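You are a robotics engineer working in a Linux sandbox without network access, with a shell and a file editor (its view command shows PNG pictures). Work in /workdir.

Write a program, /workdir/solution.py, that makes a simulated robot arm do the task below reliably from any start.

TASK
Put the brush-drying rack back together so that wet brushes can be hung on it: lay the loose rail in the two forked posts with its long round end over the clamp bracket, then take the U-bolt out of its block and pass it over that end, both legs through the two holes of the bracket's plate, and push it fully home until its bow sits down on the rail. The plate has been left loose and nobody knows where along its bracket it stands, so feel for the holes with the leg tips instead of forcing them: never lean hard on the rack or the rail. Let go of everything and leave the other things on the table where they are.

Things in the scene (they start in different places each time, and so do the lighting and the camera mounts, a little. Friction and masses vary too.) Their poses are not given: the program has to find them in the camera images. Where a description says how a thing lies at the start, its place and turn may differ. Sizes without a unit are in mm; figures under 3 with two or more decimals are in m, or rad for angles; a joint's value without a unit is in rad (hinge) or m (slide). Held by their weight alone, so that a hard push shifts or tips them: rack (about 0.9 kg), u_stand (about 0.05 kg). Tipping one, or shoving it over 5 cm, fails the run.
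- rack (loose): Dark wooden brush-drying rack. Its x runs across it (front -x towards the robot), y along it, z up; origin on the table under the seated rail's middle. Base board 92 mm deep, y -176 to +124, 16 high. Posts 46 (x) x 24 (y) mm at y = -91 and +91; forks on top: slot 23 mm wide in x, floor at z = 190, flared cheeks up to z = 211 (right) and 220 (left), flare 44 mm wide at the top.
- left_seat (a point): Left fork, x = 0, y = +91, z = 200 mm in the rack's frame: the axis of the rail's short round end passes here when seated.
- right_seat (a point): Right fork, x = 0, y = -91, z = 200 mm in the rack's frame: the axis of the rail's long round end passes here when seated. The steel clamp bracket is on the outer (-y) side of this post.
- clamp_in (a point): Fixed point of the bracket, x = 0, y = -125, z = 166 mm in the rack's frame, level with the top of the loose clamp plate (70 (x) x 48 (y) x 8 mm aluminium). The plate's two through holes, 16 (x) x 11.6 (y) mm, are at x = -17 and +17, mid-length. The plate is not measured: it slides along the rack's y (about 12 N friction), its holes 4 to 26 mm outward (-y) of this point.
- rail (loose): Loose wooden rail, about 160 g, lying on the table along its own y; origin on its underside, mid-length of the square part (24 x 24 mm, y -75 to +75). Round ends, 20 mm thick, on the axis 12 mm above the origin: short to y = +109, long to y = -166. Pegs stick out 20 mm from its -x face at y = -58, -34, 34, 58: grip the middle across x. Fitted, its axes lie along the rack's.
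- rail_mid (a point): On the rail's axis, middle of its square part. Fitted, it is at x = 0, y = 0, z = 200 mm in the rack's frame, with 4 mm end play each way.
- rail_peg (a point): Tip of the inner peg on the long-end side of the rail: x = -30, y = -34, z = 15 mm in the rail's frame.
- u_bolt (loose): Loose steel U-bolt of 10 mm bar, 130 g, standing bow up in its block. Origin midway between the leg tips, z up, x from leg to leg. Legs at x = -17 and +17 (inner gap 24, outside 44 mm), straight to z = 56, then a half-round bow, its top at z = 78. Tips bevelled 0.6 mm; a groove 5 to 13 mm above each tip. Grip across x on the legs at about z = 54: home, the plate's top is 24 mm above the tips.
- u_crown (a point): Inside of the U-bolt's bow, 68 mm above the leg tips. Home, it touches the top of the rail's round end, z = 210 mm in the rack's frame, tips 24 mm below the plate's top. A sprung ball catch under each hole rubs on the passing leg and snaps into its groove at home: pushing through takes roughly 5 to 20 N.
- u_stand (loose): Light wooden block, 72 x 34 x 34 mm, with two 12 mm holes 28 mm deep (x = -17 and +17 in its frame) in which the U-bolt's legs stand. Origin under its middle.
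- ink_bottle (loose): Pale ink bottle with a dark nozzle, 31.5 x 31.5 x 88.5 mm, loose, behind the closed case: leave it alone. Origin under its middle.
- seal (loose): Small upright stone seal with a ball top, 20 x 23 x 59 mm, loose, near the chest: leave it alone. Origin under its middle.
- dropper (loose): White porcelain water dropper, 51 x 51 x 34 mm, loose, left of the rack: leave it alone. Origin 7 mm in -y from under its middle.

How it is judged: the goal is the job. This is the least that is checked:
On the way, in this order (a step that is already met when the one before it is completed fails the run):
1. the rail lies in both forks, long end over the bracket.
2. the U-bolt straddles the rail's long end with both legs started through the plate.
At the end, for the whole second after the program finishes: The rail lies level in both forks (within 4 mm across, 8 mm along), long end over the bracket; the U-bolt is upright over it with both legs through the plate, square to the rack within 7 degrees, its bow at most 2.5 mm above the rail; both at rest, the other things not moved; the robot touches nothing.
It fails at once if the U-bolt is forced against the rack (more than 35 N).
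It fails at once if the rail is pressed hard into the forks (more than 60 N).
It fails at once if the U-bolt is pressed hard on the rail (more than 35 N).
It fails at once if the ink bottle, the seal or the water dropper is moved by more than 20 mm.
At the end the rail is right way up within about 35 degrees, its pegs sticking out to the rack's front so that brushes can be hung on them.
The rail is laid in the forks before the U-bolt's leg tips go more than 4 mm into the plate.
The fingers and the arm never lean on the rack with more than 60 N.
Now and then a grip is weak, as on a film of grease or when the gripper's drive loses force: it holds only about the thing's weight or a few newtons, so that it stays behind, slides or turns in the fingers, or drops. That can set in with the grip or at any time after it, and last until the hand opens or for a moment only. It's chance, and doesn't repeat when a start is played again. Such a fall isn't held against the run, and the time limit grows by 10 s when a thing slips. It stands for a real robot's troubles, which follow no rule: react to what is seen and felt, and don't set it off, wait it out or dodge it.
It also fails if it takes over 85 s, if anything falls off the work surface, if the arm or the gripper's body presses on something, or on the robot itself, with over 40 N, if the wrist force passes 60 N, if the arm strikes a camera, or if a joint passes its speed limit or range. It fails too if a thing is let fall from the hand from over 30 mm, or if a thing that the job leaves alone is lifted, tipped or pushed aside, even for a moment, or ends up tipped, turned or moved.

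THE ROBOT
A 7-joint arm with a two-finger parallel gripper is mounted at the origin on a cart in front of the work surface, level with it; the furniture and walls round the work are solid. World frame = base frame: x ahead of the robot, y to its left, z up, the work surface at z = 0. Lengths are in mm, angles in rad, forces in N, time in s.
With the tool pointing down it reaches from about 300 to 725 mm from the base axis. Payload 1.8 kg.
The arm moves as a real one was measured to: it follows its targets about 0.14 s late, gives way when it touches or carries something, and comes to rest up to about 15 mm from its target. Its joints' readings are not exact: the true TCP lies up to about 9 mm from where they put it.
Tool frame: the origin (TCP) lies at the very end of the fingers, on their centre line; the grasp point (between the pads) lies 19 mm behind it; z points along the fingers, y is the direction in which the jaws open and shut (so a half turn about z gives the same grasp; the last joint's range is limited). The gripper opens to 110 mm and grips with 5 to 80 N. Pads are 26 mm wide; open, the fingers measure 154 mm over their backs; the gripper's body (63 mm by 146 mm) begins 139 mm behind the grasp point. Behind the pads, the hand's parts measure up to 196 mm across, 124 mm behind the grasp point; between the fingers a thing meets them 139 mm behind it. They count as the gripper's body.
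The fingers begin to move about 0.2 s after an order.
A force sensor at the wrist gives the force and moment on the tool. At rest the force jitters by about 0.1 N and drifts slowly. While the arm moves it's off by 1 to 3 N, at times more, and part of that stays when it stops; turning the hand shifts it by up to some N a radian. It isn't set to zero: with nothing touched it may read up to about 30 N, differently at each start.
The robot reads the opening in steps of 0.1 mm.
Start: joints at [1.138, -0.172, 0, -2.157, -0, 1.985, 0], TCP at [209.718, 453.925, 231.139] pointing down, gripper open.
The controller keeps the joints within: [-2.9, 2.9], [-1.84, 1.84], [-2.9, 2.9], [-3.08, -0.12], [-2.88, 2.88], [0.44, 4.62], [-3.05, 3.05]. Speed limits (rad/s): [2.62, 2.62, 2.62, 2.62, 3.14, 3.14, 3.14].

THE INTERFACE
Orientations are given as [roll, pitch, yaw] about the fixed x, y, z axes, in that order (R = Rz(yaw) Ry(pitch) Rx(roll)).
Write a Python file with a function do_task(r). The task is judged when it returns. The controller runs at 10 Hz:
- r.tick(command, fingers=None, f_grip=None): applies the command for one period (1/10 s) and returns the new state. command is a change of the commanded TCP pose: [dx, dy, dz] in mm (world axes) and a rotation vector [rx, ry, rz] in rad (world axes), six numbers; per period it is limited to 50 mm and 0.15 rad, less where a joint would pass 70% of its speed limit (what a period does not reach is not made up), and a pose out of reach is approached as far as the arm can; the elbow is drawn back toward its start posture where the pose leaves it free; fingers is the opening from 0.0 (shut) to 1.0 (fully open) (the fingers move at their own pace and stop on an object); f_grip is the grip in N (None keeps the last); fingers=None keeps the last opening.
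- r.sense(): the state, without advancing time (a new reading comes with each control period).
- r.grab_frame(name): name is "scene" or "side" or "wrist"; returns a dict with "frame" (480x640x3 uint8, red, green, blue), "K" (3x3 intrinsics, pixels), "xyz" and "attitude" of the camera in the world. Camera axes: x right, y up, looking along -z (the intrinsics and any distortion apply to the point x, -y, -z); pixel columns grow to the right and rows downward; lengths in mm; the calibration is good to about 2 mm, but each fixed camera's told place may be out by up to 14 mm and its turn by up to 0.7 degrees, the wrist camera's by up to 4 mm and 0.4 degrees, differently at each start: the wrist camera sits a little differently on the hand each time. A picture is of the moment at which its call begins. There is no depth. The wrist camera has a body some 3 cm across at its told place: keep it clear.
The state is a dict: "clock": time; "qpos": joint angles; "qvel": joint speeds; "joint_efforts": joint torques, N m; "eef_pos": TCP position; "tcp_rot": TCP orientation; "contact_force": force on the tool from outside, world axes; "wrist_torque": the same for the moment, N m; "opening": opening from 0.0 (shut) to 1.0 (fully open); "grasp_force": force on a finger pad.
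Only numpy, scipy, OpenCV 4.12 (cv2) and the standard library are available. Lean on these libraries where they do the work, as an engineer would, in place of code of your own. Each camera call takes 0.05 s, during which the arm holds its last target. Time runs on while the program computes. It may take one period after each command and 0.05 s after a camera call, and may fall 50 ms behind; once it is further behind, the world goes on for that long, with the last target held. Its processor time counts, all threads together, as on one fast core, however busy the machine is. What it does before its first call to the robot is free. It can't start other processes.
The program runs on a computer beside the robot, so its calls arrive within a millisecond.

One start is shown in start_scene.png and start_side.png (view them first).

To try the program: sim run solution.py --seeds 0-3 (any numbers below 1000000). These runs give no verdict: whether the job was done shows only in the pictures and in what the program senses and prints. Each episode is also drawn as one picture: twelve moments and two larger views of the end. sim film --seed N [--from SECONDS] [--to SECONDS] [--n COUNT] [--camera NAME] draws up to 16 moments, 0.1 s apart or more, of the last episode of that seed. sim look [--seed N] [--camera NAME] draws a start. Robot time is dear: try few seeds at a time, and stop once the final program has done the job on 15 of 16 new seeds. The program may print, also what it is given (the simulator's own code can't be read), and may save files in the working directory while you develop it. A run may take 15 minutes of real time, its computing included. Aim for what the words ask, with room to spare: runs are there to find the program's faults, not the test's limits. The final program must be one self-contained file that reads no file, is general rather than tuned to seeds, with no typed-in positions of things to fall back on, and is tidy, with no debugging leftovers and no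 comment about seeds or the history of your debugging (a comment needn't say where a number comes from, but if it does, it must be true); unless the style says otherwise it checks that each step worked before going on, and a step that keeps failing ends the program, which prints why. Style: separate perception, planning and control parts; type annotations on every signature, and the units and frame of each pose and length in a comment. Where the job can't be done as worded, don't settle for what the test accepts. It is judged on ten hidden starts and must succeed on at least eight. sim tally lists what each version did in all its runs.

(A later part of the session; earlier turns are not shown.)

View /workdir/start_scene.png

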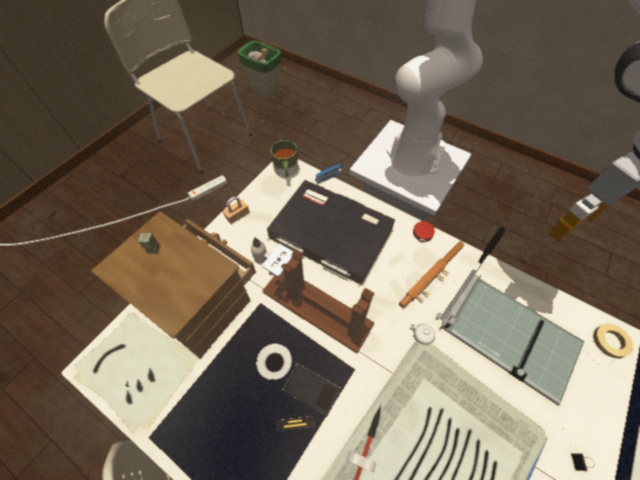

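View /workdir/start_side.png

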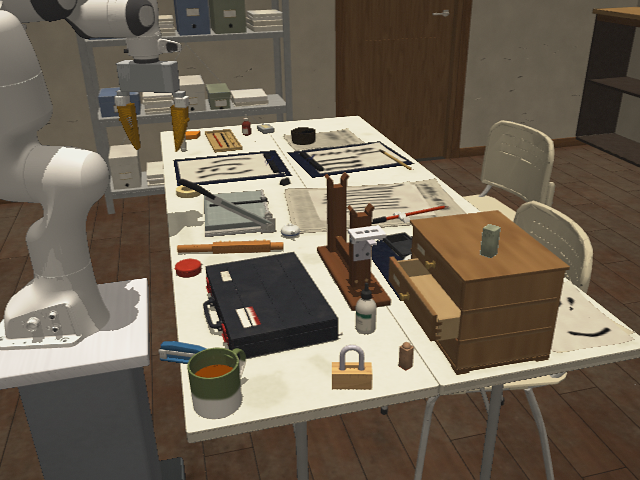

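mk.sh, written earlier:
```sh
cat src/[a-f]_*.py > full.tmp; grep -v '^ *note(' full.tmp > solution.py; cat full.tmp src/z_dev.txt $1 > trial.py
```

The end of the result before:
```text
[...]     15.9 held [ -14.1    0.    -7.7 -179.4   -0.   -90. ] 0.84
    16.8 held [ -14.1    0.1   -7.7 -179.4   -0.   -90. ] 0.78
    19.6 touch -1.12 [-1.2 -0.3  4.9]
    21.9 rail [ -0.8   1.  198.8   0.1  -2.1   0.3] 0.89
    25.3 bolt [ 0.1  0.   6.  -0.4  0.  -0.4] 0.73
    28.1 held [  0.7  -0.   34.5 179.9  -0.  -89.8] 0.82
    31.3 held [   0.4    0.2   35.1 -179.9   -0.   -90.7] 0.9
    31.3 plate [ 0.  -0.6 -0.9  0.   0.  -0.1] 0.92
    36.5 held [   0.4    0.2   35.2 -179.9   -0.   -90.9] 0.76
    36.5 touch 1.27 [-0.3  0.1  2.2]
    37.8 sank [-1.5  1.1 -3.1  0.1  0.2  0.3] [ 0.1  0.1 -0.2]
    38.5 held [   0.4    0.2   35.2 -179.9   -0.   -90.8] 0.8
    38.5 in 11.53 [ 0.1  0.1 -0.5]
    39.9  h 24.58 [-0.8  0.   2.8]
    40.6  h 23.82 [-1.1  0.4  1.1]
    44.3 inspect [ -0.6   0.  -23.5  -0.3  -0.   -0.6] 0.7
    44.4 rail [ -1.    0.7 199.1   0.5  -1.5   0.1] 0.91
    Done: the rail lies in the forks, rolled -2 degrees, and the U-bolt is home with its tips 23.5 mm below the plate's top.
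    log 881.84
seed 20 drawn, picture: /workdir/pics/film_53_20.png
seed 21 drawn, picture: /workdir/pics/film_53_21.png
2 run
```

```bash
cd /workdir; wc -l src/*.py; md5sum solution.py; sim run solution.py --seeds 100-107
```

```text
  166 src/a_geom.py
  253 src/b_perc.py
  213 src/c_perc2.py
  152 src/d_plan.py
  226 src/e_ctrl.py
  397 src/f_job.py
 1407 total
6d2d53315bc849fc6cd7deda43ce4480  solution.py
seed 100: ran (55.24 s, 0.49 s of it while the program computed)
  peaks (forces smoothed over 0.04 s; joint_speed as a share of its limit): {'wrist_N': 4.33, 'joint_speed': 0.57}
  printed:
    Try 1 at starting the U-bolt failed at 31.2 s: the grip was weak.
    Done: the rail lies in the forks, rolled 1 degrees, and the U-bolt is home with its tips 23.4 mm below the plate's top.
seed 101: ran (46.38 s, 0.48 s of it while the program computed)
  peaks (forces smoothed over 0.04 s; joint_speed as a share of its limit): {'wrist_N': 4.26, 'joint_speed': 0.59}
  printed:
    Done: the rail lies in the forks, rolled -13 degrees, and the U-bolt is home with its tips 23.4 mm below the plate's top.
seed 102: ran (46.55 s, 0.55 s of it while the program computed)
  peaks (forces smoothed over 0.04 s; joint_speed as a share of its limit): {'wrist_N': 3.98, 'joint_speed': 0.59}
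  printed:
    Done: the rail lies in the forks, rolled -10 degrees, and the U-bolt is home with its tips 24.6 mm below the plate's top.
seed 103: ran (47.65 s, 0.55 s of it while the program computed)
  peaks (forces smoothed over 0.04 s; joint_speed as a share of its limit): {'wrist_N': 4.13, 'joint_speed': 0.57}
  printed:
    Done: the rail lies in the forks, rolled -4 degrees, and the U-bolt is home with its tips 24.4 mm below the plate's top.
seed 104: ran (55.05 s, 0.5 s of it while the program computed)
  peaks (forces smoothed over 0.04 s; joint_speed as a share of its limit): {'wrist_N': 3.62, 'joint_speed': 0.57}
  printed:
    Try 1 at laying the rail failed at 13.9 s: the grip was weak.
    Done: the rail lies in the forks, rolled -3 degrees, and the U-bolt is home with its tips 23.8 mm below the plate's top.
seed 105: ran (46.97 s, 0.47 s of it while the program computed)
  peaks (forces smoothed over 0.04 s; joint_speed as a share of its limit): {'wrist_N': 4.15, 'joint_speed': 0.62}
  printed:
    Done: the rail lies in the forks, rolled -4 degrees, and the U-bolt is home with its tips 24.1 mm below the plate's top.
seed 106: ran (48.8 s, 0.5 s of it while the program computed)
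  peaks (forces smoothed over 0.04 s; joint_speed as a share of its limit): {'wrist_N': 4.03, 'joint_speed': 0.53}
  printed:
    Done: the rail lies in the forks, rolled -2 degrees, and the U-bolt is home with its tips 23.5 mm below the plate's top.
seed 107: ran (47.43 s, 0.53 s of it while the program computed)
  peaks (forces smoothed over 0.04 s; joint_speed as a share of its limit): {'wrist_N': 4.17, 'joint_speed': 0.56}
  printed:
    Done: the rail lies in the forks, rolled -10 degrees, and the U-bolt is home with its tips 22.0 mm below the plate's top.
seed 100 drawn, picture: /workdir/pics/film_61_100.png
seed 101 drawn, picture: /workdir/pics/film_61_101.png
seed 102 drawn, picture: /workdir/pics/film_61_102.png
seed 103 drawn, picture: /workdir/pics/film_61_103.png
seed 104 drawn, picture: /workdir/pics/film_61_104.png
seed 105 drawn, picture: /workdir/pics/film_61_105.png
seed 106 drawn, picture: /workdir/pics/film_61_106.png
seed 107 drawn, picture: /workdir/pics/film_61_107.png
8 run
```

```bash
cd /workdir && md5sum solution.py && sim run solution.py --seeds 108-115 2>&1 | tail -120
```

```text
6d2d53315bc849fc6cd7deda43ce4480  solution.py
seed 108: ran (47.83 s, 0.53 s of it while the program computed)
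  peaks (forces smoothed over 0.04 s; joint_speed as a share of its limit): {'wrist_N': 4.21, 'joint_speed': 0.59}
  printed:
    Done: the rail lies in the forks, rolled 2 degrees, and the U-bolt is home with its tips 23.6 mm below the plate's top.
seed 109: ran (52.2 s, 0.35 s of it while the program computed)
  peaks (forces smoothed over 0.04 s; joint_speed as a share of its limit): {'wrist_N': 16.45, 'joint_speed': 0.55}
  printed:
    Try 1 at laying the rail failed at 14.7 s: the grip was weak.
    Try 1 at starting the U-bolt failed at 37.5 s: the hand met something in its way.
    Try 2 at starting the U-bolt failed at 40.8 s: the hand met something in its way.
    Try 3 at starting the U-bolt failed at 44.1 s: the hand met something in its way.
    Try 4 at starting the U-bolt failed at 47.5 s: the hand met something in its way.
    Try 5 at starting the U-bolt failed at 50.9 s: the hand met something in its way.
    Stopped: starting the U-bolt failed 5 times.
seed 110: ran (47.68 s, 0.47 s of it while the program computed)
  peaks (forces smoothed over 0.04 s; joint_speed as a share of its limit): {'wrist_N': 4.5, 'joint_speed': 0.59}
  printed:
    Done: the rail lies in the forks, rolled -3 degrees, and the U-bolt is home with its tips 23.2 mm below the plate's top.
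seed 111: ran (43.96 s, 0.46 s of it while the program computed)
  peaks (forces smoothed over 0.04 s; joint_speed as a share of its limit): {'wrist_N': 3.79, 'joint_speed': 0.42}
  printed:
    Done: the rail lies in the forks, rolled -2 degrees, and the U-bolt is home with its tips 24.5 mm below the plate's top.
seed 112: ran (48.02 s, 0.52 s of it while the program computed)
  peaks (forces smoothed over 0.04 s; joint_speed as a share of its limit): {'wrist_N': 4.11, 'joint_speed': 0.56}
  printed:
    Done: the rail lies in the forks, rolled -0 degrees, and the U-bolt is home with its tips 23.3 mm below the plate's top.
seed 113: ran (45.29 s, 0.59 s of it while the program computed)
  peaks (forces smoothed over 0.04 s; joint_speed as a share of its limit): {'wrist_N': 4.54, 'joint_speed': 0.62}
  printed:
    Done: the rail lies in the forks, rolled -3 degrees, and the U-bolt is home with its tips 22.7 mm below the plate's top.
seed 114: ran (44.65 s, 0.65 s of it while the program computed)
  peaks (forces smoothed over 0.04 s; joint_speed as a share of its limit): {'wrist_N': 4.38, 'joint_speed': 0.38}
  printed:
    Done: the rail lies in the forks, rolled -7 degrees, and the U-bolt is home with its tips 23.7 mm below the plate's top.
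seed 115: ran (47.83 s, 0.53 s of it while the program computed)
  peaks (forces smoothed over 0.04 s; joint_speed as a share of its limit): {'wrist_N': 3.97, 'joint_speed': 0.61}
  printed:
    Done: the rail lies in the forks, rolled -0 degrees, and the U-bolt is home with its tips 24.2 mm below the plate's top.
seed 108 drawn, picture: /workdir/pics/film_69_108.png
seed 109 drawn, picture: /workdir/pics/film_69_109.png
seed 110 drawn, picture: /workdir/pics/film_69_110.png
seed 111 drawn, picture: /workdir/pics/film_69_111.png
seed 112 drawn, picture: /workdir/pics/film_69_112.png
seed 113 drawn, picture: /workdir/pics/film_69_113.png
seed 114 drawn, picture: /workdir/pics/film_69_114.png
seed 115 drawn, picture: /workdir/pics/film_69_115.png
8 run
```

View /workdir/pics/film_69_109.png

```bash
cd /workdir && cat src/e_ctrl.py src/d_plan.py; cat mk.sh
```

```bash
cd /workdir && cat src/f_job.py
```

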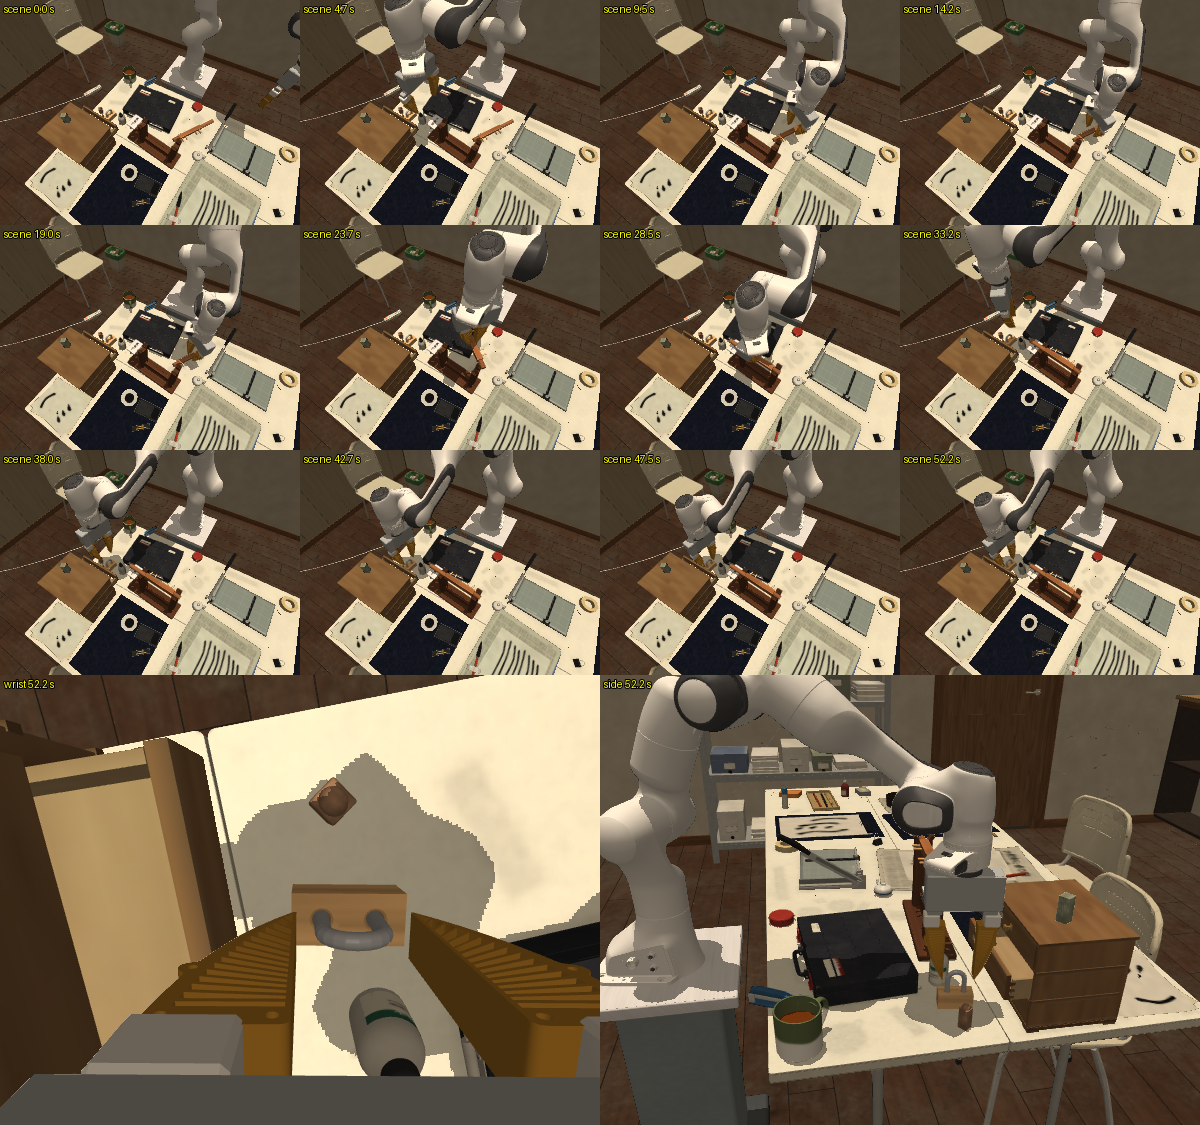

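```text
# ======================================================================================
# Control
# ======================================================================================

PERIOD = 0.1  # s
LIGHT_GRIP, GRIP, FIRM_GRIP = 6.0, 40.0, 80.0  # N
BUMP_FORCE = 14.0  # N that end a free move
LAG = 0.17  # s for which the arm runs on towards a target
# Link offsets a and d (m) and twists (quarter turns), modified Denavit-Hartenberg form.
LINKS = ((0, 0.333, 0), (0, 0, -1), (0, 0.316, 1), (0.0825, 0, 1), (-0.0825, 0.384, -1), (0, 0, 1), (0.088, 0, 1))
FLANGE, TOOL = 0.107, 0.3483  # m along the last joint's axis
# The arm gives way like joint springs (N m/rad) and a spring at the flange (N/m, N m/rad), with dry friction.
JOINT_SPRINGS = np.array([40.0, 30, 50, 25, 35, 25, 10])
FLANGE_SPRING = np.array([400.0, 400, 400, 15, 15, 15])
FRICTION = np.array([1.2, 1.3, 1.0, 1.0, 0.6, 0.37, 0.37])  # N m
SAG = np.array([0, -1.3, 0, 0.7, 0, 0, 0])  # N m that hold the empty hand up
STICK_BAND = 0.0012 * np.array([1, 1, 1, 1.5, 3, 3, 5])  # rad of error at which friction is fought in full
STICK_GAIN = np.array([0.05, 0.15, 0.05, 0.15, 0.15, 0.15, 0.15])  # share of the friction added each period
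ASSIST = np.array([0.2, 0.75, 0.2, 0.75, 0.75, 0.75, 0.75])  # share of the friction added at once
JOINT_STEP = np.array([0.16, 0.16, 0.16, 0.16, 0.09, 0.19, 0.19])  # rad per period; the fifth races near singularity
ERROR_GAIN = 0.12  # share of the spring torque added each period


def jacobians(angles: Array) -> tuple[Array, Array]:
    """Geometric Jacobians (m, rad, world axes) of the TCP and of the flange."""
    frame, frames = np.eye(4), []
    for (a, d, twist), angle in zip(LINKS, angles):
        frame = frame @ pose((a, 0, 0), (twist * np.pi / 2, 0, 0)) @ pose((0, 0, d), (0, 0, angle))
        frames.append(frame)
    axes, origins = np.array(frames)[:, :3, 2], np.array(frames)[:, :3, 3]
    tool, flange = (np.vstack([np.cross(axes, transform(frame, (0, 0, z)) - origins).T, axes.T])
                    for z in (TOOL, FLANGE))
    return tool, flange


class Arm:
    """Drives the soft arm to about a millimetre, by leading its target against friction and load."""

    def __init__(self, robot: Any) -> None:
        self.robot = robot
        self.state = robot.sense()
        self.goal = self.tool  # mm, world: where the TCP should be
        self.commanded = self.tool  # mm, world: the target that the robot has been given
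        self.torque = SAG.copy()  # N m asked of each joint's spring
        self.load = 0.0  # N, weight carried
        self.push = 0.0  # N asked for downwards
        self.pressing = False  # whether the last period left the height to `push`
        self.zero = self.state["contact_force"]  # N, world axes: reading with nothing touched
        self.opening, self.grip = FULL_OPENING, GRIP  # mm and N, as ordered
        self.held: Optional[Array] = None  # mm, tool frame: pose of the thing in the fingers
        self.taken_at = self.tool  # mm, world: TCP pose at the last grasp
        self.parted_at = self.tool  # mm, world: TCP pose where a thing was last let go or lost

    @property
    def tool(self) -> Array:
        """Measured TCP pose (mm, world)."""
        return pose(self.state["eef_pos"], self.state["tcp_rot"])

    @property
    def height(self) -> float:
        """Measured TCP height (mm, world)."""
        return float(self.state["eef_pos"][2])

    @property
    def force(self) -> Array:
        """Force on the tool (N, world axes) since the last tare."""
        return self.state["contact_force"] - self.zero

    @property
    def gap(self) -> float:
        """Measured opening (mm)."""
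        return self.state["opening"] * FULL_OPENING

    @property
    def grip_is_weak(self) -> bool:
        """Whether the pads press with clearly less than the usual force, though more is ordered."""
        return self.state["grasp_force"] < 0.85 * min(self.grip, GRIP)

    def step(self, goal: Array, pressing: bool = False) -> bool:
        """One control period towards a TCP pose (mm, world); while pressing, height is left to `push`.
        Returns False if the speed limits left the target well behind."""
        self.state = self.robot.sense()
        tool_jacobian, flange_jacobian = jacobians(self.state["qpos"])
        stiffness = np.diag(JOINT_SPRINGS) + flange_jacobian.T * FLANGE_SPRING @ flange_jacobian
        jacobian = tool_jacobian * np.array([1e3, 1e3, 1e3, 1, 1, 1])[:, None]
        inverse = np.linalg.pinv(jacobian)
        advance = motion_between(self.goal, goal)
        velocity = jacobian @ self.state["qvel"]
        pace = np.maximum(np.abs(advance) / PERIOD, np.abs(velocity) / 2)
        if np.linalg.norm(pace[:3]) > 70 or np.linalg.norm(pace[3:]) > 0.25:
            self.torque += 0.5 * (SAG - self.torque)
            assist = 0.8 * FRICTION * np.tanh(inverse @ advance / 0.002)
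        else:
            error = motion_between(self.tool, goal) - LAG * velocity
            if pressing:
                error[2] = 0
            error = inverse @ error
            self.torque += STICK_GAIN * FRICTION * np.clip(error / STICK_BAND, -1, 1) + ERROR_GAIN * stiffness @ error
            assist = ASSIST * FRICTION * np.tanh(error / (4 * STICK_BAND))
            self.torque = np.clip(self.torque, SAG - 2.6 * FRICTION, SAG + 2.6 * FRICTION)
        torque = self.torque + assist + tool_jacobian[2] * (self.load - self.push)
        target = displaced(goal, jacobian @ np.linalg.solve(stiffness, torque))
        command = motion_between(self.commanded, target)
        haste = max(np.linalg.norm(command[:3]) / 49, np.linalg.norm(command[3:]) / 0.148,
                    np.max(np.abs(inverse @ command) / JOINT_STEP))
        command /= max(1, haste)
        self.state = self.robot.tick(command, fingers=self.opening / FULL_OPENING, f_grip=self.grip)
        self.goal, self.commanded, self.pressing = goal, displaced(self.commanded, command), pressing
        self.mind_grip()
        return haste < 1.3

    def mind_grip(self) -> None:
        """Squeeze harder when the pads' force sags, and notice when the fingers have lost their load."""
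        if self.held is None:
            return
        if self.grip_is_weak:
            self.grip = FIRM_GRIP
        if self.gap < 3:
            self.release()
            raise StepFailed("it slipped out of the fingers")

    def move(self, waypoints: Sequence[Array], speed: float = 280.0) -> None:
        """Move along TCP poses (mm, world) at a mean `speed` (mm/s); back off from anything in the way."""
        start, passed = self.force, [self.goal] * 3
        for goal in trajectory([self.goal, *waypoints], speed, PERIOD):
            self.push *= 0.3
            for _ in range(8):
                on_time = self.step(goal)
                passed.append(self.tool)
                if min(np.linalg.norm(self.force), np.linalg.norm(self.force - start)) > BUMP_FORCE:
                    self.relax()
                    self.step(passed[-4])
                    raise StepFailed("the hand met something in its way")
                if on_time:
                    break
        self.push = 0.0

    def settle(self, tolerance: float = 0.8) -> None:
        """Wait until the TCP rests within `tolerance` mm of its goal, or as near as it comes."""
        for _ in range(20):
            before = self.tool
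            self.step(self.goal)
            error, moved = (np.linalg.norm(motion_between(self.tool, other) * (1, 1, 1, 100, 100, 100))
                            for other in (self.goal, before))
            if error < tolerance and moved < 0.6 * tolerance:
                return
        if error > tolerance + 4:
            if np.linalg.norm(self.force) < 5:  # nothing holds it back, so the robot has cut the target short
                self.commanded = self.tool
            self.relax()
            raise StepFailed(f"the arm stays {error:.0f} mm from its goal")

    def tare(self) -> None:
        """Take the present force reading, at rest, as zero."""
        readings = [self.state["contact_force"]]
        for _ in range(2):
            self.step(self.goal)
            readings.append(self.state["contact_force"])
        self.zero = np.mean(readings, axis=0)

    def set_fingers(self, opening: float) -> None:
        """Order an opening (mm) and wait until the fingers stop."""
        self.opening = opening
        for count in range(15):
            before = self.gap
            self.step(self.goal)
            if count >= 3 and abs(self.gap - before) < 0.3:
                return

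    def grasp(self, thing: Array, width: float, weight: float) -> None:
        """Close on a thing at this pose (mm, world), `width` mm across and weighing `weight` N."""
        self.zero = self.state["contact_force"]
        self.set_fingers(0)
        if not width - 9 < self.gap < width + 4:
            found = self.gap
            self.release()
            raise StepFailed(f"the fingers closed to {found:.0f} mm instead of {width:.0f} mm")
        self.held, self.load = centred(np.linalg.inv(self.tool) @ thing), weight
        self.taken_at = self.goal

    def release(self) -> None:
        """Open the fingers where they are."""
        self.held, self.load, self.grip, self.parted_at = None, 0.0, GRIP, self.tool
        self.relax()
        self.set_fingers(AJAR)

    def back_off(self) -> None:
        """Draw the open fingers straight back, clear of what was between them."""
        self.move([self.goal @ pose((0, 0, -65))], 170)

    def press(self, over: Array, speed: float, limit: float) -> None:
        """One period of going down through the TCP pose `over` (mm, world) at up to `speed` mm/s,
        with a contact force of at most about `limit` N."""
        before = self.height
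        if not self.pressing:
            sinking = -np.linalg.pinv(jacobians(self.state["qpos"])[0])[:, 2]
            share = np.tanh(np.abs(sinking) / 0.5)
            self.torque += share * (SAG + FRICTION * np.sign(sinking) - self.torque)
        self.step(at_height(over, max(self.goal[2, 3] - speed * PERIOD, before - 1 - 0.3 * speed)), pressing=True)
        shortfall = 1 - (before - self.height) / (speed * PERIOD)
        self.push += min(0.8 * shortfall, 0.4 * (limit - self.force[2]))
        self.push = float(np.clip(self.push, -4, limit + 5))

    def yielded(self, over: Array) -> Array:
        """A TCP pose (mm, world) eased sideways along the force on the tool."""
        sideways = self.force * (1, 1, 0)
        excess = sideways - np.clip(sideways, -0.7, 0.7)
        return pose(np.clip(0.3 * excess, -0.6, 0.6)) @ over

    def touch_down(self, floor: float, speed: float, force: float) -> bool:
        """Go down until something bears `force` N (True) or the TCP is at `floor` (mm, world; False)."""
        over, borne = self.goal, 0
        for _ in range(int((self.height - floor) / (speed * PERIOD)) + 30):
            before = self.height
            over = self.yielded(over)
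            self.press(over, speed, force + 0.8)
            borne = borne + 1 if self.force[2] > force and before - self.height < 0.3 else 0
            if borne >= 2 or self.height < floor:
                break
        return borne >= 2

    def relax(self) -> None:
        """Stop pushing and stay here."""
        self.goal, self.push, self.torque = self.tool, 0.0, SAG.copy()


# ======================================================================================
# Planning
# ======================================================================================

TRAVEL_Z = 280.0  # mm, world: TCP height at which the hand and its load clear the rack
ROLLED_X = -0.5  # mm, rack frame: the pegs' weight rolls the rail towards the front cheeks
LAYING_ROLL = 0.1  # rad by which the pegs are turned up beforehand, to allow for that
AJAR = 62.0  # mm: opening with which things are approached and left
MAX_TILT = 1.48  # rad by which the hand can lean towards the robot at the rack
CAMERA_AHEAD, CAMERA_ASIDE = 64.0, 25.0  # mm, tool frame: about where the wrist camera sits, along +x and -y


def raised(frame: Array, height: float) -> Array:
    """A pose (mm, world) moved straight up by `height` mm."""
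    return pose(height * UP) @ frame


def at_height(frame: Array, z: float) -> Array:
    """A pose (mm, world) moved straight up or down to `z` (mm, world)."""
    return raised(frame, z - frame[2, 3])


def hand_down(xyz: Vector, side: int) -> Array:
    """TCP pose (mm, a thing's frame) pointing down with the jaws across the thing's x and
    the camera towards its +y (side 1) or its -y (side -1)."""
    return pose(xyz, (np.pi, 0, side * np.pi / 2))


def wrist_turn(tool: Array) -> float:
    """Heading of the hand (rad) from the direction in which the arm reaches to a TCP pose (mm, world)."""
    return wrapped(yaw_of(tool) - np.arctan2(tool[1, 3], tool[0, 3]))


def easier_side(thing: Array) -> int:
    """The camera side that turns the wrist least for a thing at this pose (mm, world)."""
    return min((-1, 1), key=lambda side: abs(wrist_turn(thing @ hand_down((0, 0, 0), side))))


def rack_viewpoints(rack: Array, side: int) -> list[Array]:
    """TCP poses (mm, world) that put the wrist camera over the rack's middle and over its plate."""
    return [rack @ hand_down((0, y - CAMERA_AHEAD * side, z), side) for y, z in ((30 * side, 300), (-140, TRAVEL_Z))]


def fork_viewpoint(rack: Array, y: float, side: int) -> Array:
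    """TCP pose (mm, world) at `y` (mm, rack frame) that puts the wrist camera over the line of the forks."""
    return rack @ hand_down((CAMERA_ASIDE * side, y, TRAVEL_Z), side)


def search_viewpoints(place: Vector, heading: float) -> list[Array]:
    """Two TCP poses (mm, world), side by side with this heading (rad), from which a place (mm, world) is seen."""
    above = pose((place[0], place[1], TRAVEL_Z), (np.pi, 0, heading))
    return [above @ pose((-30, y, 0)) for y in (CAMERA_ASIDE, -55)]


def roll_of(rail: Array) -> float:
    """How far (rad) a rail at this pose (mm, world) is turned pegs-up about its axis."""
    return float(np.arctan2(-rail[2, 0], rail[2, 2]))


def rail_grasp(rail: Array) -> Array:
    """TCP pose (mm, world) on the rail's uppermost face: between the inner pegs, towards its centre of mass."""
    face = rail @ pose(rpy=(0, -np.pi / 2 * round(roll_of(rail) / (np.pi / 2)), 0))
    return face @ hand_down((0, -14, -8), easier_side(face))


def rail_seat(rack: Array, held: Array) -> Array:
    """Where (mm, world) to lay a rail held thus (mm, tool frame): as nearly right way up as the hand can turn it."""
    roll = roll_of(pose(rpy=(np.pi, 0, 0)) @ held)
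    roll += 2 * np.pi * (roll < -np.pi / 4)
    return rack @ pose((ROLLED_X, 0, SEAT_Z), (0, max(LAYING_ROLL, roll - MAX_TILT), 0))


def bolt_grasp(bolt: Array) -> Array:
    """TCP pose (mm, world) on the upright U-bolt, with the camera on its -y side."""
    return bolt @ hand_down((0, 0, BOLT_GRIP_Z - PAD_DEPTH), -1)


def started_bolt_grasp(bolt: Array) -> Array:
    """TCP pose (mm, world) on the U-bolt leaning in the plate; the hand never leans towards the post."""
    inwards = max(0.0, -np.arcsin(bolt[2, 1]))
    pads = pose((0, 0, BOLT_GRIP_Z - PAD_DEPTH / 2))
    return bolt_grasp(bolt @ pads @ pose(rpy=(inwards, 0, 0)) @ np.linalg.inv(pads))


def fallen_bolt_grasp(bolt: Array) -> Array:
    """TCP pose (mm, world) on the lying U-bolt, slanted so that the hand can also hold it upright."""
    corners = bolt @ pose((0, 4, 50), (np.pi / 4, 0, 0))  # mm, world: where the fingertips' lower corners go
    usual, flipped = (corners @ hand_down((0, -13, 0), side) for side in (-1, 1))
    return usual if abs(wrist_turn(usual)) < 2.0 else flipped


def hand_clears(grasp: Array, obstacles: Sequence[Array]) -> bool:
    """Whether the fingers, ajar at this TCP pose, miss small upright things with these tops (all mm, world)."""
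    for top, share in product(obstacles, np.linspace(0.1, 1, 10)):
        x, y, z = transform(np.linalg.inv(grasp), top * (1, 1, share))
        if z < 10 and np.hypot(max(abs(x) - 13, 0), max(abs(y) - AJAR / 2 + 0.45 * z, 0)) < 16:
            return False
    return True


def is_over(tool: Array, thing: Array) -> bool:
    """Whether the TCP is about above a thing (both mm, world)."""
    return bool(np.linalg.norm(tool[:2, 3] - thing[:2, 3]) < 50)


def squared_to(thing: Array, rack: Array) -> Array:
    """Pose (mm, world) of a standing thing with two like sides, upright as the rack is and facing most its way."""
    turn = wrapped(2 * (yaw_of(thing) - yaw_of(rack))) / 2
    return pose(thing[:3, 3] - rack[:3, 3]) @ rack @ pose(rpy=(0, 0, turn))


def centred(held: Array) -> Array:
    """A thing's pose (mm, tool frame) once the closing jaws have centred it."""
    return pose((0, -held[1, 3], 0)) @ held


def sweep(span: float, twist: float) -> list[Array]:
    """Poses of the U-bolt's tips (mm, plate frame), one per period, that slide inwards over the holes from
    `span` mm outside them to a little more inside, twisting to and fro by up to `twist` rad."""
    return [pose((ROLLED_X, y, 0), (0, 0, twist * np.sin(1.5 * y))) for y in np.arange(-span, span + 2.5, 0.35)]


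def trajectory(waypoints: Sequence[Array], speed: float, period: float) -> list[Array]:
    """Smooth TCP poses (mm, world), one per period, along waypoints at a mean `speed` (mm/s).

    Each leg starts a little before the last one ends, and the hand never turns through its limit.
    """
    points = []
    for waypoint in waypoints:
        heading = wrist_turn(waypoint) + np.arctan2(waypoint[1, 3], waypoint[0, 3])
        tilt = motion_between(pose(rpy=(np.pi, 0, heading)), waypoint)[3:]
        points.append(np.concatenate([waypoint[:3, 3], tilt, [heading]]))
    legs = np.diff(points, axis=0)
    turn_rate = min(0.85, speed / 120)  # rad/s
    length = np.maximum(np.linalg.norm(legs[:, :3], axis=1) / speed, np.linalg.norm(legs[:, 3:], axis=1) / turn_rate)
    spans = np.maximum(np.maximum(length, np.sqrt(length)), 2 * period)
    overlaps = 0.3 * np.minimum(spans[:-1], spans[1:])
    starts = np.concatenate([[0], np.cumsum(spans[:-1] - overlaps)])
    times = np.arange(period, starts[-1] + spans[-1] + period, period)
    progress = 0.5 - 0.5 * np.cos(np.pi * np.clip((times[:, None] - starts) / spans, 0, 1))
    return [displaced(pose(rpy=(np.pi, 0, point[6])), point[:6]) for point in points[0] + progress @ legs]


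def route_over(start: Array, goal: Array) -> list[Array]:
    """Waypoints (mm, world) up to travel height, across, and down to the goal."""
    if is_over(start, goal) and np.linalg.norm(motion_between(start, goal)[3:]) < 0.6:
        return [goal]
    climb = [at_height(start, TRAVEL_Z)] if start[2, 3] < TRAVEL_Z - 10 else []
    descent = [at_height(goal, TRAVEL_Z)] if goal[2, 3] < TRAVEL_Z - 10 else []
    return [*climb, *descent, goal]


cat src/[a-f]_*.py > full.tmp; grep -v '^ *note(' full.tmp > solution.py; cat full.tmp src/z_dev.txt $1 > trial.py
```

```text
# ======================================================================================
# The job
# ======================================================================================

RAIL_WEIGHT, BOLT_WEIGHT = 1.6, 1.3  # N
FEEL_FORCE = 2.0  # N with which the leg tips slide over the plate
CATCH_FORCE = 24.0  # N, the most that is spent on the ball catches
CAUGHT_DEPTH = 20.5  # mm of the leg tips below the plate's top at which the balls drop into the grooves
STARTED_DEPTH = 5.0  # mm of the leg tips below the plate's top at which they are surely in the holes
TRIES = 5


class Job:
    """The steps of the job, and what is known about the things between them."""

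    def __init__(self, robot: Any) -> None:
        self.arm = Arm(robot)
        self.cameras = Cameras(robot)
        fixed = [self.cameras.look("scene"), self.cameras.look("side")]
        self.rack = spot_rack(fixed[0])  # mm, world
        self.rail = spot_rail(fixed[0])  # mm, world: where it was last seen at rest
        self.block = spot_block(fixed)  # mm, world
        self.plate = self.rack @ pose((0, np.mean(HOLES_Y), PLATE_Z))  # mm, world
        self.bolt = self.block @ pose((0, 0, BOLT_IN_BLOCK_Z))  # mm, world: where it was last seen at rest
        self.aside = at_height(rail_grasp(self.rail), TRAVEL_Z)  # mm, world: TCP pose that leaves the table in view
        self.rail_touched = self.bolt_touched = False
        self.snags = 0  # times that the rail came down on the forks' cheeks
        self.misses = 0  # sweeps of the leg tips that found no holes

    def run(self) -> None:
        """Do each step, trying again when its check fails."""
        steps = (("measuring the rack", self.survey), ("laying the rail", self.lay_rail),
                 ("starting the U-bolt", self.start_bolt), ("pushing the U-bolt home", self.finish_bolt))
        for name, step in steps:
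            for attempt in range(1, TRIES + 1):
                try:
                    step()
                    break
                except StepFailed as failure:
                    print(f"Try {attempt} at {name} failed at {self.arm.state['clock']:.1f} s: {failure}.")
            else:
                raise StepFailed(f"{name} failed {TRIES} times")

    def look_from(self, viewpoint: Array, tolerance: float = 4.0) -> View:
        """Go to a TCP pose (mm, world), come to rest within `tolerance` mm and take a wrist picture."""
        self.arm.move(route_over(self.arm.goal, viewpoint))
        self.arm.settle(tolerance)
        return self.cameras.look()

    def update_held(self, view: View, measure: Callable[[View, Array], Fit], refine: bool = False) -> bool:
        """Whether the thing is seen in the fingers. A slip is taken into account and answered with
        a firmer grip; a smaller change is taken only to `refine` the first estimate."""
        fit = measure(view, self.arm.held)
        held = np.linalg.inv(view.tool) @ fit.pose
        note('held', held, fit.support)
        if fit.support < 0.5:
            return False
        if drift(self.arm.held, held) > 3.5:
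            self.arm.grip, self.arm.held = FIRM_GRIP, held
        elif refine:
            self.arm.held = held
        return True

    def tool_for(self, thing: Array) -> Array:
        """The TCP pose (mm, world) that brings the held thing to this pose (mm, world)."""
        return thing @ np.linalg.inv(self.arm.held)

    def feel_down_to(self, grasp: Array, start: float, end: float) -> None:
        """Lower the open hand from `start` to `end` mm above a TCP pose (mm, world), or until a fingertip touches."""
        arm = self.arm
        arm.move([raised(grasp, start)], 50)
        arm.settle(1.2)
        arm.tare()
        arm.touch_down(grasp[2, 3] + end, 15, 1.5)
        arm.relax()
        arm.move([raised(arm.goal, 0.5)])

    def lift_off(self, measure: Callable[[View, Array], Fit]) -> None:
        """Lift the thing just grasped a little; if the grip feels weak or is seen to slip, set it down and let go."""
        arm, grasped = self.arm, self.arm.held
        arm.move([raised(arm.goal, 18)], 45)
        self.update_held(self.cameras.look(), measure)
        if arm.grip_is_weak or drift(grasped, arm.held) > 7:
            arm.touch_down(arm.taken_at[2, 3] + 2, 25, 4.0)
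            arm.release()
            arm.back_off()
            raise StepFailed("the grip was weak")

    def put_back(self, tool: Array, reason: str) -> None:
        """Set a badly held thing down with the TCP at `tool` (mm, world), easing the grip so that it
        can swing onto its support, and fail the try."""
        arm = self.arm
        arm.move(route_over(arm.goal, at_height(tool, min(tool[2, 3] + 180, TRAVEL_Z))))
        arm.settle(1.0)
        arm.tare()
        if arm.touch_down(tool[2, 3] + 8, 40, 2.0):
            arm.grip = LIGHT_GRIP
            arm.touch_down(tool[2, 3] + 8, 30, 5.0)
        arm.release()
        raise StepFailed(reason)

    def survey(self) -> None:
        """Measure the rack and its plate from close by, with the hand turned as it will be with the rail."""
        self.arm.opening = FULL_OPENING
        views = [self.look_from(viewpoint) for viewpoint in rack_viewpoints(self.rack, easier_side(self.rail))]
        self.cameras.calibrate(views)
        rack = measure_rack(views, self.rack)
        plate = measure_plate(views[1:], rack @ pose((0, np.mean(HOLES_Y), PLATE_Z)), np.ptp(HOLES_Y) / 2)
        self.plate = required(plate, 0.45, "plate")
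        note('plate', np.linalg.inv(rack) @ self.plate, plate.support)
        # The woodwork and the plate each give the rack's height: take the mean.
        self.rack = raised(rack, ((np.linalg.inv(rack) @ self.plate)[2, 3] - PLATE_Z) / 2)

    # ---------------------------------------------------------------------------- the rail

    def lay_rail(self) -> None:
        """Bring the rail into the forks and see that it lies there."""
        arm = self.arm
        if arm.held is None:
            if self.rail_touched:
                self.find_rail()
                if rail_fault(self.rail, self.rack) is None:
                    return
            self.pick_rail()
        self.seat_rail()
        laid, side = arm.tool @ arm.held, 1 if arm.held[0, 1] > 0 else -1
        arm.release()
        arm.back_off()
        view = self.look_from(fork_viewpoint(self.rack, -14, side))
        self.check_rail(measure_laid_rail([view], laid))

    def find_rail(self) -> None:
        """Look for the rail after a failed try: first where the hand parted from it, then anywhere on the table."""
        if np.linalg.norm(motion_between(self.arm.taken_at, self.arm.parted_at)[:3]) < 100:
            fit = measure_rail(self.look_from(raised(rail_grasp(self.rail), 70)), self.rail, 20)
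            note('left behind', fit.pose, fit.support)
            if fit.support > 0.8:
                self.rail = fit.pose
                return
        if is_over(self.arm.parted_at, self.rack) and self.arm.parted_at[2, 3] > PLATE_Z:
            side = 1 if wrist_turn(self.arm.goal) > 0 else -1
            views = [self.look_from(fork_viewpoint(self.rack, y, side)) for y in (-50, 20)]
            seated = measure_laid_rail(views, raised(self.rack, SEAT_Z))
            askew = measure_fallen_rail(views, [raised(self.rack, SEAT_Z + lift) for lift in (0, 20)])
            note('on forks', np.linalg.inv(self.rack) @ askew.pose, askew.support, seated.support)
            if askew.support > 0.62 or seated.support > 0.5:
                self.rail = askew.pose if askew.support > seated.support + 0.08 else seated.pose
                return
        self.arm.move(route_over(self.arm.goal, self.aside))
        scene = self.cameras.look("scene")
        rough = spot_rail(scene)
        views = [self.look_from(viewpoint) for viewpoint in search_viewpoints(rough[:3, 3], yaw_of(rail_grasp(rough)))]
        fit = measure_fallen_rail(views, leaning_rails(scene, rough))
        note('fallen rail', fit.pose, roll_of(fit.pose), fit.support)
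        self.rail = required(fit, 0.55, "rail")
        if not hand_clears(rail_grasp(self.rail), spot_bystanders(views[0])):
            raise StepFailed("the fallen rail cannot be reached without disturbing something")
        if np.linalg.norm(self.rail[:2, 3] - self.rack[:2, 3]) < 180:  # it may have shifted the rack
            self.survey()

    def pick_rail(self) -> None:
        """Grip the rail where it rests and lift it clear."""
        arm = self.arm
        arm.opening = AJAR
        for height, reach in ((50, 0),) if self.rail_touched else ((150, 35), (40, 0)):
            view = self.look_from(rail_grasp(self.rail) @ pose((0, 0, -height)))
            self.rail = required(measure_rail(view, self.rail, reach), 0.55, "rail")
        grasp = rail_grasp(self.rail)
        if self.rail_touched:  # it may have come to lie against something
            arm.opening = RAIL_WIDTH + 16
            self.feel_down_to(grasp, 24, 1)
            if arm.height > grasp[2, 3] + 15:
                arm.back_off()
                raise StepFailed("there is no room for the fingers beside the rail")
        else:
            arm.move([grasp], 50)
            arm.settle(1.2)
        self.rail_touched = True
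        arm.grasp(self.rail, RAIL_WIDTH, RAIL_WEIGHT)
        self.lift_off(measure_held_rail)
        self.watch_rail(self.look_from(at_height(arm.goal, TRAVEL_Z), 10), refine=True)

    def watch_rail(self, view: View, refine: bool = False) -> None:
        """See how the rail sits in the fingers, and put it back if it has swung too far to be laid."""
        if not self.update_held(view, measure_held_rail, refine) or abs(self.arm.held[2, 1]) > np.sin(0.7):
            self.put_back(self.arm.taken_at, "the rail swung round in the fingers")

    def seat_rail(self) -> None:
        """Carry the rail level to the forks and lower it until they bear it."""
        arm = self.arm
        slope = np.arcsin((arm.goal @ arm.held)[2, 1])
        if abs(slope) > 0.15:
            arm.move([arm.goal @ pose(rpy=(0, -slope * np.sign(arm.held[0, 1]), 0))])
        for height in (85, 42):
            self.watch_rail(self.look_from(raised(self.tool_for(rail_seat(self.rack, arm.held)), height)))
        along = pose((0, (0, 3.5, -3.5)[self.snags % 3], 0))  # mm, rack frame: another place after a snag
        goal = self.tool_for(rail_seat(self.rack @ along, arm.held))
        arm.move([raised(goal, 33)], 60)
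        arm.settle(1.2)
        arm.tare()
        arm.touch_down(goal[2, 3] - 10, 22, 2.5)
        excess = arm.height - goal[2, 3]
        note('touch', excess, arm.force)
        if excess > 6:
            self.snags += 1
            arm.relax()
            arm.move([raised(arm.goal, 30)], 60)
            raise StepFailed(f"the rail stopped {excess:.0f} mm above its seat")

    def check_rail(self, fit: Fit) -> None:
        """Fail unless the rail has been seen level in both forks with its pegs to the front."""
        note('rail', np.linalg.inv(self.rack) @ fit.pose, fit.support)
        self.rail = required(fit, 0.4, "rail in the forks")
        fault = rail_fault(self.rail, self.rack)
        if fault:
            raise StepFailed(fault)

    # -------------------------------------------------------------------------- the U-bolt

    def start_bolt(self) -> None:
        """Bring the U-bolt over the rail and get both legs into the plate's holes."""
        arm = self.arm
        if arm.held is None:
            if self.bolt_touched and is_over(arm.parted_at, self.plate):
                with suppress(StepFailed):  # it is not in the plate, so it is looked for elsewhere
                    self.inspect()
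                    if self.plate[2, 3] - self.bolt[2, 3] > STARTED_DEPTH:
                        return
            in_block = not self.bolt_touched or is_over(arm.parted_at, self.block)
            if not (in_block and self.draw_bolt_from_block()):
                self.pick_fallen_bolt()
        self.aim_bolt()
        self.feel_for_holes()

    def draw_bolt_from_block(self) -> bool:
        """Grip the U-bolt and draw it out of its block; False if it has left the block since the last try."""
        self.block = squared_to(self.block, self.rack)
        for height in (156, 90 if self.bolt_touched else 56):
            view = self.look_from(raised(bolt_grasp(self.block), height))
            self.block = measure_block(view, self.block)
        fit = measure_bolt_in_block(view, self.block)
        note('bolt', np.linalg.inv(self.block) @ fit.pose, fit.support)
        if self.bolt_touched and fit.support < 0.55:
            return False
        self.bolt = required(fit, 0.45, "U-bolt")
        self.grip_standing_bolt(bolt_grasp(self.bolt))
        self.lift_off(measure_held_bow)
        self.arm.move([raised(self.arm.goal, 20)], 50)
        return True

    def grip_standing_bolt(self, grasp: Array) -> None:
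        """Come down on the standing U-bolt to a TCP pose (mm, world) from just above, and grip it."""
        self.arm.move([grasp], 60)
        self.arm.settle(1.0)
        self.bolt_touched = True
        self.arm.grasp(self.bolt, BOLT_WIDTH, BOLT_WEIGHT)

    def pick_fallen_bolt(self) -> None:
        """Look for the U-bolt along the way it was carried, and pick it up from where it lies."""
        arm = self.arm
        heading = yaw_of(bolt_grasp(self.rack))
        places = (self.block[:3, 3], (self.block + self.plate)[:3, 3] / 2, transform(self.plate, (0, 100, 0)))
        for place in sorted(places, key=lambda place: np.linalg.norm(place[:2] - arm.parted_at[:2, 3])):
            views = [self.look_from(viewpoint) for viewpoint in search_viewpoints(place, heading)]
            fit = measure_fallen_bolt(views)
            note('fallen bolt', fit.pose, fit.support)
            if fit.support > 0.6:
                break
        self.bolt = required(fit, 0.6, "fallen U-bolt")
        if not hand_clears(fallen_bolt_grasp(self.bolt), spot_bystanders(views[0])):
            raise StepFailed("the fallen U-bolt cannot be reached without disturbing something")
        view = self.look_from(raised(fallen_bolt_grasp(self.bolt), 40), 2.0)
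        fit = fit_outline([view], BOLT, steel, self.bolt, (4, 2, 4, 0.01, 0.05, 0.01))
        note('fallen bolt', fit.pose, fit.support)
        self.bolt = required(fit, 0.45, "fallen U-bolt")
        self.feel_down_to(fallen_bolt_grasp(self.bolt), 14, -8)
        arm.grasp(self.bolt, BOLT_WIDTH, BOLT_WEIGHT)
        self.lift_off(measure_held_bolt)

    def aim_bolt(self) -> None:
        """Hold the U-bolt above the rail's long end, and measure it and the plate in one picture."""
        arm = self.arm
        view = self.look_from(raised(self.tool_for(self.plate), 75), 2.0)
        if arm.gap < BOLT_WIDTH / 3:
            across = bolt_grasp(raised(self.block, BOLT_IN_BLOCK_Z)) @ pose(rpy=(0, 0, -np.pi / 2))
            self.put_back(across, "the U-bolt twisted flat between the fingers")
        if not self.update_held(view, measure_held_bolt, refine=True):
            raise StepFailed("the U-bolt was not seen in the fingers")
        fit = measure_plate([view], self.plate, 6, placed(RAIL, self.rail) + placed(BOLT, view.tool @ arm.held))
        note('plate', np.linalg.inv(self.plate) @ fit.pose, fit.support)
        if fit.support > 0.5:
            self.plate = fit.pose

    def depth(self) -> float:
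        """How far (mm) the held U-bolt's tips are below the plate's top."""
        return float(-(np.linalg.inv(self.plate) @ self.arm.tool @ self.arm.held)[2, 3])

    def feel_for_holes(self) -> None:
        """Set the leg tips on the plate beside the holes and slide them lightly until they sink in."""
        arm = self.arm
        path = sweep(3.5 + 3 * self.misses, 0.04 if self.misses else 0.0)
        start = self.tool_for(self.plate @ path[0])
        arm.move([raised(start, 49)], 70)
        arm.settle(1.0)
        arm.tare()
        if arm.touch_down(start[2, 3] + 12, 30, 3.0):
            self.withdraw("the leg tips met the rail")
        if arm.touch_down(start[2, 3] - 8, 10, FEEL_FORCE - 0.6):
            self.update_held(self.cameras.look(), measure_held_bow)
            note('touch', self.depth(), arm.force)
            self.plate = raised(self.plate, -np.clip(self.depth(), -5, 5))
            level = arm.height
            for tips in path:
                arm.press(self.tool_for(self.plate @ tips), 10, FEEL_FORCE)
                if arm.height < level - 1.5:
                    break
            else:
                self.misses += 1
                self.withdraw("the leg tips found no holes")
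            note('sank', np.linalg.inv(self.plate) @ arm.tool @ arm.held, arm.force)
        arm.touch_down(arm.height + self.depth() - 2 * STARTED_DEPTH, 12, 3.0)
        self.update_held(self.cameras.look(), measure_held_bow)
        note('in', self.depth(), arm.force)
        if self.depth() < STARTED_DEPTH:
            self.withdraw("the legs did not enter the holes")

    def withdraw(self, reason: str) -> None:
        """Lift the U-bolt clear of the rail and fail the try."""
        self.arm.relax()
        self.arm.move([raised(self.arm.goal, self.depth() + 50)], 50)
        raise StepFailed(reason)

    def finish_bolt(self) -> None:
        """Push the started U-bolt home, let go, and see that it and the rail sit as they should."""
        arm = self.arm
        if arm.held is None:
            self.inspect()
            if bolt_fault(self.bolt, self.plate) is None:
                return
            self.regrip_bolt()
        self.push_home()
        arm.release()
        arm.back_off()
        self.inspect()
        fault = bolt_fault(self.bolt, self.plate)
        if fault:
            raise StepFailed(fault)

    def regrip_bolt(self) -> None:
        """Take a fresh grip on the U-bolt that stands loosely in the plate, and set it upright."""
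        in_plate = np.linalg.inv(self.plate) @ self.bolt
        in_plate[0, 3] = ROLLED_X  # the closing jaws take out any sideways lean
        self.bolt = self.plate @ in_plate
        self.arm.move([started_bolt_grasp(self.bolt) @ pose((0, 0, -55))])
        self.arm.settle(3.0)
        self.grip_standing_bolt(started_bolt_grasp(self.bolt))
        self.update_held(self.cameras.look(), measure_held_bow, refine=True)
        self.arm.move([self.tool_for(self.plate @ pose((ROLLED_X, 0, -self.depth())))], 20)

    def push_home(self) -> None:
        """Push the legs past the ball catches, then lower the bow gently onto the rail."""
        arm = self.arm
        over = arm.goal
        for _ in range(60):
            over = arm.yielded(over)
            arm.press(over, 10, CATCH_FORCE)
            if self.depth() > CAUGHT_DEPTH or arm.height < self.plate[2, 3] + 3:
                break
        # The overhanging rail tips under a few newtons, so the push ends as soon as the catches yield.
        remaining = HOME_DEPTH + 0.2 - self.depth() if self.depth() > CAUGHT_DEPTH else 0.0
        arm.push, over = 0.0, at_height(over, arm.height - remaining)
        for _ in range(8):
            over = arm.yielded(over)
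            arm.step(over)
            note(' h', self.depth(), arm.force) if _ in (0,7) else 0

    def inspect(self) -> None:
        """Measure the plate and the U-bolt in it from above, and check that the rail is still seated."""
        holes_y = (np.linalg.inv(self.rack) @ self.plate)[1, 3]
        views = [self.look_from(fork_viewpoint(self.rack, holes_y + y, -1)) for y in (0, 110)]
        bolt = placed(bolt_above(HOME_DEPTH), raised(self.plate, -CAUGHT_DEPTH))
        self.plate = required(measure_plate(views, self.plate, 3, placed(RAIL, self.rail) + bolt), 0.4, "plate")
        fit = measure_bolt_in_plate(views, self.plate)
        note('inspect', np.linalg.inv(self.plate) @ fit.pose, fit.support)
        self.bolt = required(fit, 0.5, "U-bolt in the plate")
        self.check_rail(measure_laid_rail(views, self.rail, placed(bolt_above(50), self.bolt)))


def do_task(r: Any) -> None:
    """Do the job, or say why it could not be done."""
    try:
        job = Job(r)
        job.run()
        print(f"Done: the rail lies in the forks, rolled {np.degrees(roll_of(job.rail)):.0f} degrees, and the U-bolt "
              f"is home with its tips {job.plate[2, 3] - job.bolt[2, 3]:.1f} mm below the plate's top.")
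    except StepFailed as failure:
        print(f"Stopped: {failure}.")
```

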